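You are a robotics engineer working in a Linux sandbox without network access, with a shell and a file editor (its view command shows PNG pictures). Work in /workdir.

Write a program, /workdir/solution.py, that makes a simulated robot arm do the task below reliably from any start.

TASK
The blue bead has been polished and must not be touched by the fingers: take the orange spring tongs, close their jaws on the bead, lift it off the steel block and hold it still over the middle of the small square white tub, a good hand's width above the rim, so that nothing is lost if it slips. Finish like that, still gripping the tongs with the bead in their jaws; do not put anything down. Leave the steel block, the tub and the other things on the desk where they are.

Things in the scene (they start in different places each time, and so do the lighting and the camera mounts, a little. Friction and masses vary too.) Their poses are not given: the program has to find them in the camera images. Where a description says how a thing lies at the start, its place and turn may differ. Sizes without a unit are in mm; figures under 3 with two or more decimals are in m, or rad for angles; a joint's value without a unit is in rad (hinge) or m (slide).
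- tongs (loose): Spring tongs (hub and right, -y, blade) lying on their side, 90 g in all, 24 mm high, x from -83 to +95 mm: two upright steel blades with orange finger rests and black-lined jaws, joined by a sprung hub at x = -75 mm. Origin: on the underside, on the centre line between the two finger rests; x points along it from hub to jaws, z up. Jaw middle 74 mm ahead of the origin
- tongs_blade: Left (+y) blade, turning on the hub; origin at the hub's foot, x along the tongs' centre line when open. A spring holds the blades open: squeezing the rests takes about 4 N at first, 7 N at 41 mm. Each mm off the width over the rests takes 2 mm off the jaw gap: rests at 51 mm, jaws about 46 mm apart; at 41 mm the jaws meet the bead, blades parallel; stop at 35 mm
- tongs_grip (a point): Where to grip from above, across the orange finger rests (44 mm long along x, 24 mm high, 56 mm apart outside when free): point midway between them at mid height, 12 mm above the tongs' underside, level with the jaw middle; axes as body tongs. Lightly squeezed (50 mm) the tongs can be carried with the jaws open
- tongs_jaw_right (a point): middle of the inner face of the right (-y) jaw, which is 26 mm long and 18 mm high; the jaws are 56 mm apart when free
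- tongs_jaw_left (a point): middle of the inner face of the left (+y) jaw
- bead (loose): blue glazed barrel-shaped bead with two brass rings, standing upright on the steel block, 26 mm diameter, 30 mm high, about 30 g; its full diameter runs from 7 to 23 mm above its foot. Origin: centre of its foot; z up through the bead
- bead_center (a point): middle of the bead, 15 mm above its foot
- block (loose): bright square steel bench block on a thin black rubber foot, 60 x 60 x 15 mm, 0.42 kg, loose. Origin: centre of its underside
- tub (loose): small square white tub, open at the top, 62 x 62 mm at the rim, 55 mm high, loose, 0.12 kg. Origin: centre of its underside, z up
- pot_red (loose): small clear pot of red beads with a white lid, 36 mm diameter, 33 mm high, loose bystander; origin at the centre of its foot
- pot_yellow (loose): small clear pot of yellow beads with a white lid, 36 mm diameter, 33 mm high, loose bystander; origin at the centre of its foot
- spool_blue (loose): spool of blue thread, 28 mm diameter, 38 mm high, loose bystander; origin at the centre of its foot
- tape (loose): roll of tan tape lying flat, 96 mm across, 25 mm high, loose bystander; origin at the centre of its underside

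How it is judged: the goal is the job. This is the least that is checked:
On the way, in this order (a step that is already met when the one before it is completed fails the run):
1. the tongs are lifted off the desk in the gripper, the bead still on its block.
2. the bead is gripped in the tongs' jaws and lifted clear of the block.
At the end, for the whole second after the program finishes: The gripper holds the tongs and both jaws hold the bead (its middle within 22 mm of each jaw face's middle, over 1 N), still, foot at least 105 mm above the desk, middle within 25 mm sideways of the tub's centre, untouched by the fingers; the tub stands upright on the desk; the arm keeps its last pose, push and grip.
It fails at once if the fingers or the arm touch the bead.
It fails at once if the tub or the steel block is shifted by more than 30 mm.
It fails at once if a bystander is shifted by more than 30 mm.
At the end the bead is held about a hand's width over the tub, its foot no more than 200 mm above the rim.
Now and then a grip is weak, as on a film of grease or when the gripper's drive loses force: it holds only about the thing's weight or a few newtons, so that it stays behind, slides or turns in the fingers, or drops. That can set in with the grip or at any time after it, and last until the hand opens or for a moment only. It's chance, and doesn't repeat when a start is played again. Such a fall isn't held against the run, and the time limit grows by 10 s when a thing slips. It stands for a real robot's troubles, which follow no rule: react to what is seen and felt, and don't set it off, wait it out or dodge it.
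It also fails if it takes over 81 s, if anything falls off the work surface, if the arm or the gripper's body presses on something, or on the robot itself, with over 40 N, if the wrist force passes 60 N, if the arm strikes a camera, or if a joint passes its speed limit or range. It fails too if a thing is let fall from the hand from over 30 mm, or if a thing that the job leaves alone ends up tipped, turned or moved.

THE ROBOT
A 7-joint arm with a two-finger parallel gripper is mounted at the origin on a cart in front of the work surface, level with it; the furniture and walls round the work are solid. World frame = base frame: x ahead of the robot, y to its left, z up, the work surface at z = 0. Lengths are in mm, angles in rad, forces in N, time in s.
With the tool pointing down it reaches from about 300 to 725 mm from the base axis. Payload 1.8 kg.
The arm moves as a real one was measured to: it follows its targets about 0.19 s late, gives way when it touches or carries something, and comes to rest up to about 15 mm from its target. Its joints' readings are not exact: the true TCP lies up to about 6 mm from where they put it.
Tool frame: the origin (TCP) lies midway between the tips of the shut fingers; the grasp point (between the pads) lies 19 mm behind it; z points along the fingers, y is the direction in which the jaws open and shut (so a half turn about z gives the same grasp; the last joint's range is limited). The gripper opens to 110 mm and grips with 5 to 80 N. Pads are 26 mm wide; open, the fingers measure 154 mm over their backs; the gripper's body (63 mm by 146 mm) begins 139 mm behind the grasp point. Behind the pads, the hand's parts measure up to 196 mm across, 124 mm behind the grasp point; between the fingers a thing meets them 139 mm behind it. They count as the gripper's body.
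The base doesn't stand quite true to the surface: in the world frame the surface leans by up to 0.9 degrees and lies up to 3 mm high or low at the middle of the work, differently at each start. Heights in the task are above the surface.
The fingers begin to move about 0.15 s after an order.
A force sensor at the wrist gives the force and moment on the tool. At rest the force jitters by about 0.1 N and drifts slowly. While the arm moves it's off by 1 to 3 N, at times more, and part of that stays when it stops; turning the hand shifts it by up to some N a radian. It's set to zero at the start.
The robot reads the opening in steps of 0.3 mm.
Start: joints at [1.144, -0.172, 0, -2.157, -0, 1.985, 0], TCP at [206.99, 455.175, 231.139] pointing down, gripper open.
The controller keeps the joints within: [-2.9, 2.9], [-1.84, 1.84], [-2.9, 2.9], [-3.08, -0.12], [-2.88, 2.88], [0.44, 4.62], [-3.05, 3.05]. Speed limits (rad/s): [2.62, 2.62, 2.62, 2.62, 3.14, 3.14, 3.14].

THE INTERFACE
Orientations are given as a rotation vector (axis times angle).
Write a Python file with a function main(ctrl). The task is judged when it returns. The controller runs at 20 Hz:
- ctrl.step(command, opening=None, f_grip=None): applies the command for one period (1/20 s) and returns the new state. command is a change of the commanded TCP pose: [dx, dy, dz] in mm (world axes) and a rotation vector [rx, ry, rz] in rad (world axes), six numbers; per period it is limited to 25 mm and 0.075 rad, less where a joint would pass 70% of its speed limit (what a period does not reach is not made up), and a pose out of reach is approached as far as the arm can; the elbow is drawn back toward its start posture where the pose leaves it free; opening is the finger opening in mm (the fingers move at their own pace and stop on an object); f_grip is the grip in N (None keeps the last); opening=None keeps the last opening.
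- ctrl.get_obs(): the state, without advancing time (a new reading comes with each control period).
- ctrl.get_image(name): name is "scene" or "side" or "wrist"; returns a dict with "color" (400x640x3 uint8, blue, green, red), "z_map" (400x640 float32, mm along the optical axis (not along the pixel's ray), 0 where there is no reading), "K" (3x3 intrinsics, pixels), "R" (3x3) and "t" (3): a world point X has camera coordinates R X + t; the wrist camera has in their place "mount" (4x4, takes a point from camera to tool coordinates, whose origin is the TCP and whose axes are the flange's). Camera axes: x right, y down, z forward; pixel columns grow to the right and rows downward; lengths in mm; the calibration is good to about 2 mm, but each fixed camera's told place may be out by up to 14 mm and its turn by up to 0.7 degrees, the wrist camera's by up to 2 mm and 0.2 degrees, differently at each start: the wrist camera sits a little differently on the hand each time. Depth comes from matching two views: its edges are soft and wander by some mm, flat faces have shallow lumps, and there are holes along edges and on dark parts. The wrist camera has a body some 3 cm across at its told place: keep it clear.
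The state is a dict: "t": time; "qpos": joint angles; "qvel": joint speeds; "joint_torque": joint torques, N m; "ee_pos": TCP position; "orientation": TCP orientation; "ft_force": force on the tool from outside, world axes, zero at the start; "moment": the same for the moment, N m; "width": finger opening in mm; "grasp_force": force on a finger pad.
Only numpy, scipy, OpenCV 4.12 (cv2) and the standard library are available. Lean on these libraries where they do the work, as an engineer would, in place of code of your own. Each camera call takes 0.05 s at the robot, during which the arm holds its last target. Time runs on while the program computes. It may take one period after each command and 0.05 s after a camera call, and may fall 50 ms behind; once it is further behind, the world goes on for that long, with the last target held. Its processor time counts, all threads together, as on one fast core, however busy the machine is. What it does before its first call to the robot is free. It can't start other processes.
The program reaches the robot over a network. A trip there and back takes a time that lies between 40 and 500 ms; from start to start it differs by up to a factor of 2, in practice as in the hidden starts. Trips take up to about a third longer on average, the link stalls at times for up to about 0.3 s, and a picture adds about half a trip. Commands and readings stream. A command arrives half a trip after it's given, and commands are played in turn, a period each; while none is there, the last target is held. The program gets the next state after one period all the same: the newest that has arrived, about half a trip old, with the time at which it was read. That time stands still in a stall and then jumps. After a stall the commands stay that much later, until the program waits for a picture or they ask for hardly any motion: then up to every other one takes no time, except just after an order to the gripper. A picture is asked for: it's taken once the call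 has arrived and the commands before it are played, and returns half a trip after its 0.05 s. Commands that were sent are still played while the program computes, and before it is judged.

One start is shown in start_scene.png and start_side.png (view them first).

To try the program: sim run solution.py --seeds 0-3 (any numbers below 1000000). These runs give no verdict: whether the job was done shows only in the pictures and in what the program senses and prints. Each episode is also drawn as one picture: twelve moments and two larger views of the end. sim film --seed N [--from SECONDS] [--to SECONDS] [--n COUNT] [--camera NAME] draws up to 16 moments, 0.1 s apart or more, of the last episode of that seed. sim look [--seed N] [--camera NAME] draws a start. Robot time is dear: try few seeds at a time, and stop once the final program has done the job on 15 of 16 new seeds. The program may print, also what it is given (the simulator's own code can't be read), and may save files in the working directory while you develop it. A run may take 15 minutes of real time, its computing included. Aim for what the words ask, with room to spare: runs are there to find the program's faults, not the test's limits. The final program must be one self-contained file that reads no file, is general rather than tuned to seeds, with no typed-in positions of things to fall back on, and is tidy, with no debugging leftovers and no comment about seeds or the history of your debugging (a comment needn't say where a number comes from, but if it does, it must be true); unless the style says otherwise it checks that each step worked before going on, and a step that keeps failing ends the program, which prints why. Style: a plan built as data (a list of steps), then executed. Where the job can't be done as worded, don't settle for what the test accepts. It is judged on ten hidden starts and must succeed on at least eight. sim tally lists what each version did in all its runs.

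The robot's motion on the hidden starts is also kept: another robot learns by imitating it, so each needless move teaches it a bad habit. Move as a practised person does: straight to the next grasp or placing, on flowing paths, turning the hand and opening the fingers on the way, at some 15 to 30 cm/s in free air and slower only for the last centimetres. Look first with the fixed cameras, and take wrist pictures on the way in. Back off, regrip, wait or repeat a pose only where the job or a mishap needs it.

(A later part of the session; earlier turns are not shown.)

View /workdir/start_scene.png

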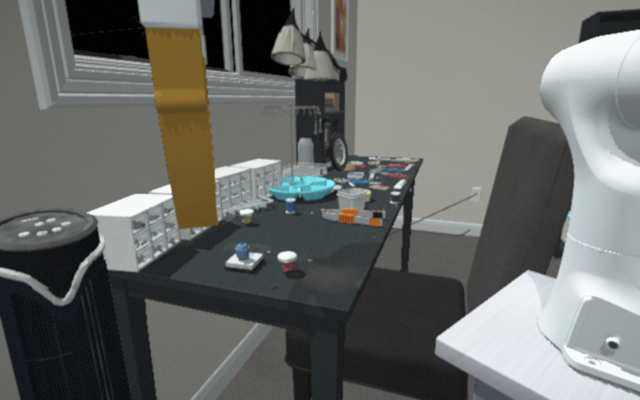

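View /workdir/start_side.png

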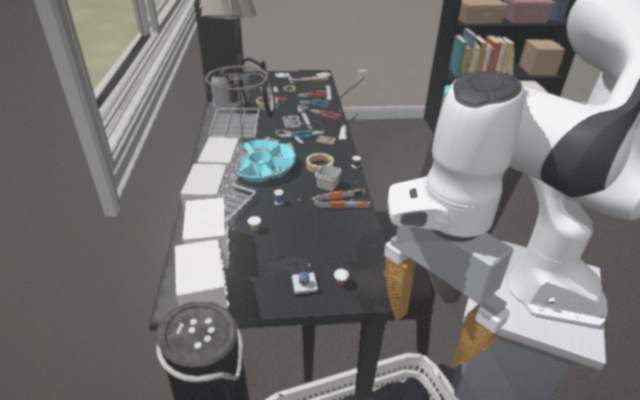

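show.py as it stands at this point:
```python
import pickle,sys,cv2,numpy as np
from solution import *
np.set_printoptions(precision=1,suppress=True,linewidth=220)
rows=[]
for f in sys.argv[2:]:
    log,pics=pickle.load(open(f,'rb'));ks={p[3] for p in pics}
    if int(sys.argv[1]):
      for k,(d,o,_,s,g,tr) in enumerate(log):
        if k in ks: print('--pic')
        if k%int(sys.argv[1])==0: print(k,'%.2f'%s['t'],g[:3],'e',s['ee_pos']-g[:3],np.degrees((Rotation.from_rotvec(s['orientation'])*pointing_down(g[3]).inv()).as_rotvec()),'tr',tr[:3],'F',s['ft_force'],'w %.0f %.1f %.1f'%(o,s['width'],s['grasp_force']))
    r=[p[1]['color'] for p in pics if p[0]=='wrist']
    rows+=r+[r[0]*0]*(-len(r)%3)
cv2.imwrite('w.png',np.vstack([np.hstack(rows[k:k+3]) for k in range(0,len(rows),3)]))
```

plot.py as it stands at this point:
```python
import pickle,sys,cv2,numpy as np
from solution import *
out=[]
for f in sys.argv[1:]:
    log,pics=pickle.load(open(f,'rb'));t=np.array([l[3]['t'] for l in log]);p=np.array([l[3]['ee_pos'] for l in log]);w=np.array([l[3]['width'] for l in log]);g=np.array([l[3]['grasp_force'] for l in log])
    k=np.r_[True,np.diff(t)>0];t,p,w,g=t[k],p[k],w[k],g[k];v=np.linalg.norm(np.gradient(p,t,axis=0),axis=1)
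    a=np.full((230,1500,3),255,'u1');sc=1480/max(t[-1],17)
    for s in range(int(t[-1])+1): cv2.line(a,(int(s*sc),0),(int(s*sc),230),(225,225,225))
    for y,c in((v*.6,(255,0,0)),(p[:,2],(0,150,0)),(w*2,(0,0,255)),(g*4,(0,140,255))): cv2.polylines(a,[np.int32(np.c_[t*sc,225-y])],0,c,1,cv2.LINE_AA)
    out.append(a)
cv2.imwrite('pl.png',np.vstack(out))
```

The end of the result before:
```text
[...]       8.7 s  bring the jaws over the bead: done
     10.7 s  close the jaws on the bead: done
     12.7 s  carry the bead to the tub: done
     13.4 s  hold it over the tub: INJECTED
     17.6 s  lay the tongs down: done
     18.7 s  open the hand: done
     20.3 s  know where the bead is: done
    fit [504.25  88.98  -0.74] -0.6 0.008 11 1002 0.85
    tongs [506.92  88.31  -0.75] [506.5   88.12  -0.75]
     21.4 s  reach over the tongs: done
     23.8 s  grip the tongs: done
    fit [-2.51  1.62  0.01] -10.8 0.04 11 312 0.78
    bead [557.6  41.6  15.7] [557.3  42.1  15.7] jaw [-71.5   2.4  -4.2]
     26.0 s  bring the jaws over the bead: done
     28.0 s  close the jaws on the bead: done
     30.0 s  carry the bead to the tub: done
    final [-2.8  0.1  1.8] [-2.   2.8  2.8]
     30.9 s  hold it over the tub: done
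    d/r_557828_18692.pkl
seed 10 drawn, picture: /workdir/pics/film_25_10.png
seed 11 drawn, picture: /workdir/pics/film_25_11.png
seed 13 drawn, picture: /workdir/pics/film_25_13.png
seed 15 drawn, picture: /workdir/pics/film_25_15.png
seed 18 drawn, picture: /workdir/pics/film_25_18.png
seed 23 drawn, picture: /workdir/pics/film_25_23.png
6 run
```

```bash
cd /workdir; python3 show.py 0 d/r_562281_18692.pkl d/r_561942_18666.pkl d/r_563784_18662.pkl; python3 plot.py d/r_*_186[6-9]?.pkl;  python3 show.py 3 d/r_561942_18666.pkl | cut -c1-150 | awk '$2>13.5 && $2<27'; python3 show.py 0 d/r_562281_18692.pkl d/r_561942_18666.pkl d/r_563784_18662.pkl; python3 -c "
import cv2;a=cv2.imread('w.png');cv2.imwrite('w.png',cv2.resize(a,None,fx=.7,fy=.7,interpolation=cv2.INTER_AREA))"
```

View /workdir/w.png

View /workdir/pl.png

```text
246 13.56 [557.7  49.2 161.8] e [ 3.8  0.9 -1.5] [ 0.6  0.8 -2.2] tr [ 1.5 -1.6  0.5] F [ 0.8  2.  -0.9] w 35 46.4 5.0
249 13.71 [557.7  49.2 161.8] e [ 2.8  3.1 -1.5] [ 0.6  0.8 -1.3] tr [ 1.5 -1.6  0.5] F [ 1.2  1.6 -0.5] w 35 46.4 5.0
252 13.86 [557.7  49.2 161.8] e [ 2.8  2.  -1.7] [ 0.6  0.8 -1.1] tr [ 1.5 -1.6  0.5] F [ 1.5  1.5 -0.8] w 35 46.4 5.0
255 14.01 [557.7  49.2 161.8] e [ 2.9  1.  -1.8] [ 0.6  0.7 -1.1] tr [ 1.5 -1.6  0.5] F [ 1.1  1.5 -0.7] w 35 46.4 5.0
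258 14.16 [557.7  49.2 160.9] e [ 3.   0.8 -1. ] [ 0.5  0.7 -1. ] tr [ 1.1 -1.7  0.8] F [ 1.3  1.5 -0.9] w 35 46.4 5.0
261 14.31 [557.7  49.2 153. ] e [3.  0.9 6.9] [ 0.5  0.7 -1. ] tr [-1.  -2.3  2. ] F [ 1.1  1.3 -0.9] w 35 46.4 5.0
264 14.46 [557.7  49.2 137.3] e [ 3.2  1.  22.4] [ 0.5  0.7 -1. ] tr [-2.2 -2.6  2.8] F [ 1.5  1.3 -0.7] w 35 46.4 5.0
267 14.61 [557.7  49.2 117.8] e [ 3.9  0.8 38.9] [ 0.3  0.2 -0.5] tr [-2.2 -2.6  2.8] F [ 2.1  0.9 -0.7] w 35 46.4 5.0
270 14.76 [557.7  49.2  98.3] e [ 2.6  0.5 48.8] [ 0.  -0.3 -0. ] tr [-2.8 -2.7  2.8] F [1.6 1.9 0.2] w 35 46.4 5.0
273 14.91 [557.7  49.2  78.8] e [-1.5  0.1 53.5] [-0.1 -0.6  0.1] tr [-2.9 -2.8  2.8] F [ 0.6  1.  -0.9] w 35 46.4 5.0
276 15.06 [557.7  49.2  59.3] e [-4.3 -0.7 54.9] [-0.1 -0.5  0.2] tr [-1.7 -2.7  2.8] F [ 1.   0.3 -0.7] w 35 46.4 5.0
279 15.21 [557.7  49.2  39.8] e [-5.4 -1.2 54.6] [-0.1 -0.4  0.2] tr [-0.2 -2.3  2.8] F [ 0.5  0.7 -1.3] w 35 46.4 5.0
282 15.36 [557.7  49.2  21.2] e [-5.3 -1.4 53.4] [-0.1 -0.3  0.3] tr [ 0.8 -2.   2.8] F [0.9 2.  0.3] w 35 46.4 5.0
285 15.51 [557.7  49.2   9.3] e [-4.1 -1.2 46.1] [-0.  -0.2  0.4] tr [ 1.5 -1.8  2.8] F [ 1.   2.  -1.1] w 35 46.4 5.0
288 15.66 [557.7  49.2   5.3] e [-2.8 -0.9 31.1] [ 0.  -0.1  0.5] tr [ 2.  -1.6  2.8] F [ 1.6  0.7 -0.8] w 35 46.4 5.0
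291 15.81 [557.7  49.2   5.3] e [-2.4 -0.7 14.5] [0.1 0.  0.5] tr [ 2.4 -1.5  2.8] F [ 1.6  1.2 -1.1] w 35 46.4 5.0
294 15.96 [557.7  49.2   5.3] e [-3.  -0.6  4.2] [0.1 0.2 0.5] tr [ 2.9 -1.4  2.8] F [ 0.9  1.7 -1. ] w 35 46.4 5.0
297 16.11 [557.7  49.2   5.3] e [-2.3 -0.6  3.9] [0.  0.1 0.6] tr [ 2.9 -1.4  2.8] F [ 1.4  1.5 -0.7] w 53 46.1 5.0
300 16.26 [557.7  49.2   5.3] e [-2.2 -0.7  3.9] [-0.   0.1  0.6] tr [ 2.9 -1.4  2.8] F [ 1.3  1.4 -0.8] w 60 46.1 5.0
303 16.41 [557.7  49.2   5.3] e [-2.2 -0.9  3.9] [-0.1  0.1  0.6] tr [ 2.9 -1.4  2.8] F [ 1.3  1.4 -0.6] w 67 50.5 4.2
306 16.56 [557.7  49.2   5.3] e [-2.1 -1.1  3.9] [-0.1  0.1  0.6] tr [ 2.9 -1.4  2.8] F [ 1.4  1.4 -0.5] w 74 57.2 3.3
309 16.71 [557.7  49.2   5.3] e [-1.8 -1.3  3.9] [-0.2  0.1  0.6] tr [ 2.9 -1.4  2.8] F [1.6 1.5 0. ] w 74 64.2 0.0
312 16.86 [557.7  49.2   5.3] e [-1.7 -1.4  4. ] [-0.2  0.   0.6] tr [ 2.9 -1.4  2.8] F [ 1.5  1.6 -0.1] w 74 71.0 0.0
315 17.01 [557.7  49.2   6.1] e [-1.7 -1.5  3.1] [-0.2  0.   0.6] tr [ 2.9 -1.4  2.8] F [1.5 1.4 0.1] w 74 73.9 0.0
318 17.16 [557.7  49.2  17.2] e [-1.6 -1.7 -8. ] [-0.3  0.   0.6] tr [ 2.9 -1.4  2.8] F [ 1.5  1.6 -0.1] w 74 73.9 0.0
321 17.31 [557.7  49.2  41.5] e [ -1.6  -1.8 -32.3] [-0.3  0.   0.6] tr [ 2.9 -1.4  2.8] F [ 1.5  1.6 -0.2] w 74 73.9 0.0
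324 17.46 [557.7  49.2  66.4] e [  0.7  -1.7 -55.3] [-0.3 -0.2  0.6] tr [ 2.9 -1.4  2.8] F [ 0.6  1.2 -0.9] w 74 73.9 0.0
327 17.61 [557.7  49.2  80. ] e [  6.8  -1.4 -57.4] [-0.3 -1.   0.6] tr [ 2.9 -1.4  2.8] F [ 1.9  1.9 -1. ] w 74 73.9 0.0
330 17.76 [557.7  49.2  82.3] e [  9.7  -1.8 -35.5] [-0.5 -1.2  0.6] tr [ 2.9 -1.4  2.8] F [ 1.6  0.2 -0.2] w 74 73.9 0.0
333 17.91 [557.7  49.2  82.3] e [ 11.3  -2.3 -10. ] [-0.6 -1.6  0.6] tr [ 2.9 -1.4  2.8] F [0.2 1.  1.6] w 74 73.9 0.0
336 18.06 [557.7  49.2  82.3] e [11.3 -2.5  2.8] [-0.6 -1.9  0.6] tr [ 2.9 -1.4  2.8] F [1.2 1.3 1.6] w 74 73.9 0.0
339 18.87 [557.7  49.2  82.9] e [10.7 -2.9  3.2] [-0.7 -1.8  0.6] tr [ 2.9 -1.4  2.8] F [1.2 1.4 0. ] w 74 73.9 0.0
342 19.02 [557.7  49.2  85.3] e [10.7 -2.9  0.8] [-0.7 -1.8  0.6] tr [ 2.9 -1.4  2.8] F [ 1.2  1.5 -0.1] w 74 73.9 0.0
345 19.17 [557.7  49.2  85.4] e [10.7 -2.9  0.7] [-0.7 -1.8  0.6] tr [ 2.9 -1.4  2.8] F [1.  1.6 0. ] w 74 73.9 0.0
348 19.32 [557.7  49.2  85.4] e [10.4 -3.   0.6] [-0.7 -1.8  0.6] tr [ 2.9 -1.4  2.8] F [1.2 1.4 0.1] w 74 73.9 0.0
351 19.47 [557.7  49.2  85.4] e [10.2 -3.   0.5] [-0.7 -1.8  0.6] tr [ 2.9 -1.4  2.8] F [ 1.1  1.5 -0.2] w 74 73.9 0.0
354 20.02 [556.7  47.8  80.1] e [11.3 -1.6  5.8] [-0.7 -1.8  0.7] tr [-2.9  0.4  2.5] F [1.2 1.7 0. ] w 74 73.9 0.0
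357 20.17 [554.   44.2  67. ] e [13.8  1.9 18.9] [-0.8 -1.7  0.9] tr [-9.4  2.3  2.1] F [1.  1.3 0.4] w 74 73.9 0.0
360 20.32 [553.7  43.7  47.9] e [10.7  1.6 36.9] [-0.8 -1.2  0.9] tr [-9.1  2.4  2.1] F [ 1.2  1.7 -0.1] w 74 73.9 0.0
363 20.47 [553.7  43.7  28.6] e [ 2.9  0.  50.2] [-0.6 -0.2  0.4] tr [-8.8  2.5  2.1] F [2.3 0.9 0.8] w 74 73.9 0.0
366 20.62 [553.7  43.7  14.9] e [-7.2 -1.9 50.1] [-0.6  1.2  0.1] tr [-8.3  2.7  2.1] F [1.4 1.4 0.6] w 74 73.9 0.0
369 20.77 [553.7  43.7   8.4] e [-9.7 -1.7 37.8] [-0.5  1.5 -0. ] tr [-5.5  3.3  2.1] F [0.9 0.5 0.4] w 74 73.9 0.0
372 20.92 [553.7  43.7   8.4] e [-10.3  -1.   18.9] [-0.3  1.6 -0.1] tr [-3.1  3.6  2.1] F [ 2.3  1.6 -0.7] w 74 73.9 0.0
375 21.07 [553.7  43.7   8.4] e [-8.8 -0.5  6.7] [-0.2  1.5 -0.2] tr [-1.3  3.6  2.1] F [ 1.9  1.9 -0.8] w 74 73.9 0.0
378 21.22 [553.7  43.7   8.4] e [-6.7 -0.   3.1] [-0.2  1.2 -0.3] tr [0.1 3.6 2.1] F [ 1.6  1.8 -0.4] w 74 73.9 0.0
381 21.37 [553.7  43.7   8.4] e [-4.4  0.2  3.6] [-0.1  0.9 -0.3] tr [0.1 3.6 2.1] F [1.2 1.4 0.3] w 62 73.9 0.0
384 21.51 [553.7  43.7   8.4] e [-2.6  0.3  4. ] [-0.1  0.6 -0.3] tr [0.1 3.6 2.1] F [ 1.5  1.3 -0.1] w 51 73.9 0.0
387 21.51 [553.7  43.7   8.4] e [-2.6  0.3  4. ] [-0.1  0.6 -0.3] tr [0.1 3.6 2.1] F [ 1.5  1.3 -0.1] w 51 73.9 0.0
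390 21.82 [553.7  43.7   8.4] e [-1.9  0.4  4.2] [-0.   0.4 -0.3] tr [0.1 3.6 2.1] F [1.4 1.6 0. ] w 51 56.6 3.0
393 21.97 [553.7  43.7   8.4] e [-1.9  0.3  4.2] [-0.   0.4 -0.3] tr [0.1 3.6 2.1] F [1.4 1.4 0. ] w 51 54.9 3.9
396 22.12 [553.7  43.7   8.4] e [-1.9  0.3  4.2] [-0.   0.4 -0.3] tr [0.1 3.6 2.1] F [ 1.4  1.5 -0. ] w 51 51.7 4.4
399 22.27 [553.7  43.7  11.3] e [-1.9  0.3  1.3] [-0.   0.4 -0.3] tr [0.1 3.6 2.1] F [ 1.4  1.5 -0. ] w 51 51.1 4.5
402 22.42 [553.7  43.7  27.3] e [ -1.9   0.3 -14.8] [-0.   0.4 -0.3] tr [0.1 3.6 2.1] F [1.4 1.5 0. ] w 51 51.1 4.5
405 22.57 [553.7  43.7  53.6] e [ -1.9   0.3 -41.1] [-0.   0.4 -0.3] tr [0.1 3.6 2.1] F [ 1.5  1.5 -0. ] w 51 51.1 4.5
408 22.72 [554.1  42.6  80.7] e [ -2.3   1.4 -68.2] [-0.   0.4 -0.2] tr [0.1 3.6 2.1] F [1.5 1.6 0.1] w 51 51.1 4.5
411 22.87 [559.5  28.2 102.7] e [ -6.5  15.8 -88.3] [-0.   0.2  1.5] tr [0.1 3.6 2.1] F [ 1.   1.6 -1.5] w 51 51.1 4.4
414 23.02 [571.5  -3.4 111.8] e [-13.8  47.3 -84.2] [-0.  -0.4  5.3] tr [0.1 3.6 2.1] F [ 1.1  2.  -3. ] w 51 51.1 4.4
417 23.07 [584.8 -38.6 112.5] e [-26.2  82.5 -77.2] [-0.1 -0.5  9.5] tr [0.1 3.6 2.1] F [ 1.7  2.9 -3.2] w 51 51.1 4.4
420 23.32 [598.1 -73.9 112.5] e [-35.4 112.8 -27.7] [-0.2 -0.8 13.2] tr [0.1 3.6 2.1] F [ 1.  2. -1.] w 51 51.1 4.4
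423 23.47 [ 611.  -108.   112.5] e [-42.  127.8  -4.9] [-0.3 -1.1 15.1] tr [0.1 3.6 2.1] F [ 1.1  2.1 -1.2] w 51 51.1 4.4
426 23.62 [ 621.1 -134.8  112. ] e [-43.2 119.1   5.4] [-0.4 -1.4 14.5] tr [0.1 3.6 2.1] F [ 1.   2.  -0.2] w 51 51.1 4.4
429 23.77 [ 627.1 -150.5  106.8] e [-40.   95.4  12.1] [-0.5 -1.5 12.3] tr [0.1 3.6 2.1] F [ 2.1  1.  -0.7] w 51 51.1 4.4
432 23.92 [ 629.1 -155.9   96.9] e [-31.1  64.9  20.6] [-0.4 -1.3  9. ] tr [0.1 3.6 2.1] F [-0.1  0.7 -1.3] w 51 51.1 4.4
435 24.07 [ 629.2 -156.3   89. ] e [-19.8  34.3  27.2] [-0.4 -1.2  5.5] tr [0.1 3.6 2.1] F [ 3.3  1.  -2.1] w 51 51.1 4.4
438 24.22 [ 629.2 -156.3   86.5] e [-10.1  11.5  27.1] [-0.5 -1.2  2.8] tr [0.1 3.6 2.1] F [ 1.3  0.9 -0.4] w 51 51.1 4.4
441 24.37 [ 629.2 -156.3   86.5] e [-4.8  0.2 19.8] [-0.4 -1.   1.4] tr [0.1 3.6 2.1] F [ 3.   1.1 -0.5] w 51 51.1 4.4
444 24.52 [ 629.2 -156.3   86.5] e [-5.8 -1.8  9.2] [-0.3 -0.2  0.9] tr [0.1 3.6 2.1] F [ 1.9  1.  -1.3] w 51 51.1 4.4
447 25.17 [ 629.5 -157.5   83.8] e [-5.8  2.9  4.4] [0.1 0.2 0.7] tr [2.  3.  1.5] F [ 1.9  1.6 -1. ] w 51 51.1 4.4
450 25.32 [ 631.7 -167.    73.3] e [-8.  12.4 14.8] [0.1 0.2 0.7] tr [6.1 1.7 0.3] F [ 1.9  1.6 -0.9] w 51 51.1 4.4
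453 25.47 [ 632.6 -170.7   55.6] e [-8.9 16.1 32.2] [0.2 0.2 0.6] tr [6.9 1.5 0. ] F [ 2.   1.8 -0.5] w 51 51.1 4.4
456 25.62 [ 632.6 -170.7   36.1] e [-7.3 11.4 47.2] [0.2 0.3 0.2] tr [6.6 1.6 0. ] F [ 1.8  1.5 -1.1] w 51 51.1 4.4
459 25.77 [ 632.6 -170.7   22. ] e [-4.   2.6 48.1] [ 0.   0.2 -0.4] tr [6.6 1.6 0. ] F [2.7 0.9 0.6] w 51 51.1 4.4
462 25.92 [ 632.6 -170.7   14.8] e [-2.4 -0.8 35. ] [-0.   0.2 -0.7] tr [7.1 1.7 0. ] F [ 1.7  1.4 -0.7] w 51 51.1 4.4
465 26.07 [ 632.6 -170.7   14.7] e [-0.9 -0.  15.1] [-0.   0.4 -0.6] tr [7.6 1.9 0. ] F [ 1.4  1.1 -1.6] w 51 51.1 4.4
468 26.22 [ 632.6 -170.7   14.7] e [-0.4  1.3  2.2] [ 0.1  0.5 -0.4] tr [7.6 1.7 0. ] F [ 2.4  1.4 -1.5] w 49 51.1 4.4
471 26.37 [ 632.6 -170.7   14.7] e [-0.1  2.  -1.6] [ 0.2  0.5 -0.4] tr [7.6 1.7 0. ] F [ 2.   1.6 -1.3] w 44 51.1 4.4
474 26.52 [ 632.6 -170.7   14.7] e [ 0.9  2.  -1.3] [ 0.2  0.3 -0.5] tr [7.6 1.7 0. ] F [ 2.2  1.8 -0.6] w 39 50.8 4.5
477 26.67 [ 632.6 -170.7   14.7] e [ 1.2  2.1 -1.2] [ 0.3  0.2 -0.5] tr [7.6 1.7 0. ] F [ 2.   1.5 -0.8] w 35 46.4 5.3
480 26.82 [ 632.6 -170.7   14.7] e [ 1.3  2.4 -1.2] [ 0.4  0.2 -0.5] tr [7.6 1.7 0. ] F [ 2.   1.6 -0.8] w 35 42.3 22.0
483 26.97 [ 632.6 -170.7   17.6] e [ 1.4  2.6 -4.2] [ 0.5  0.2 -0.5] tr [7.6 1.7 0. ] F [ 2.   1.8 -0.7] w 35 42.3 22.0
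```

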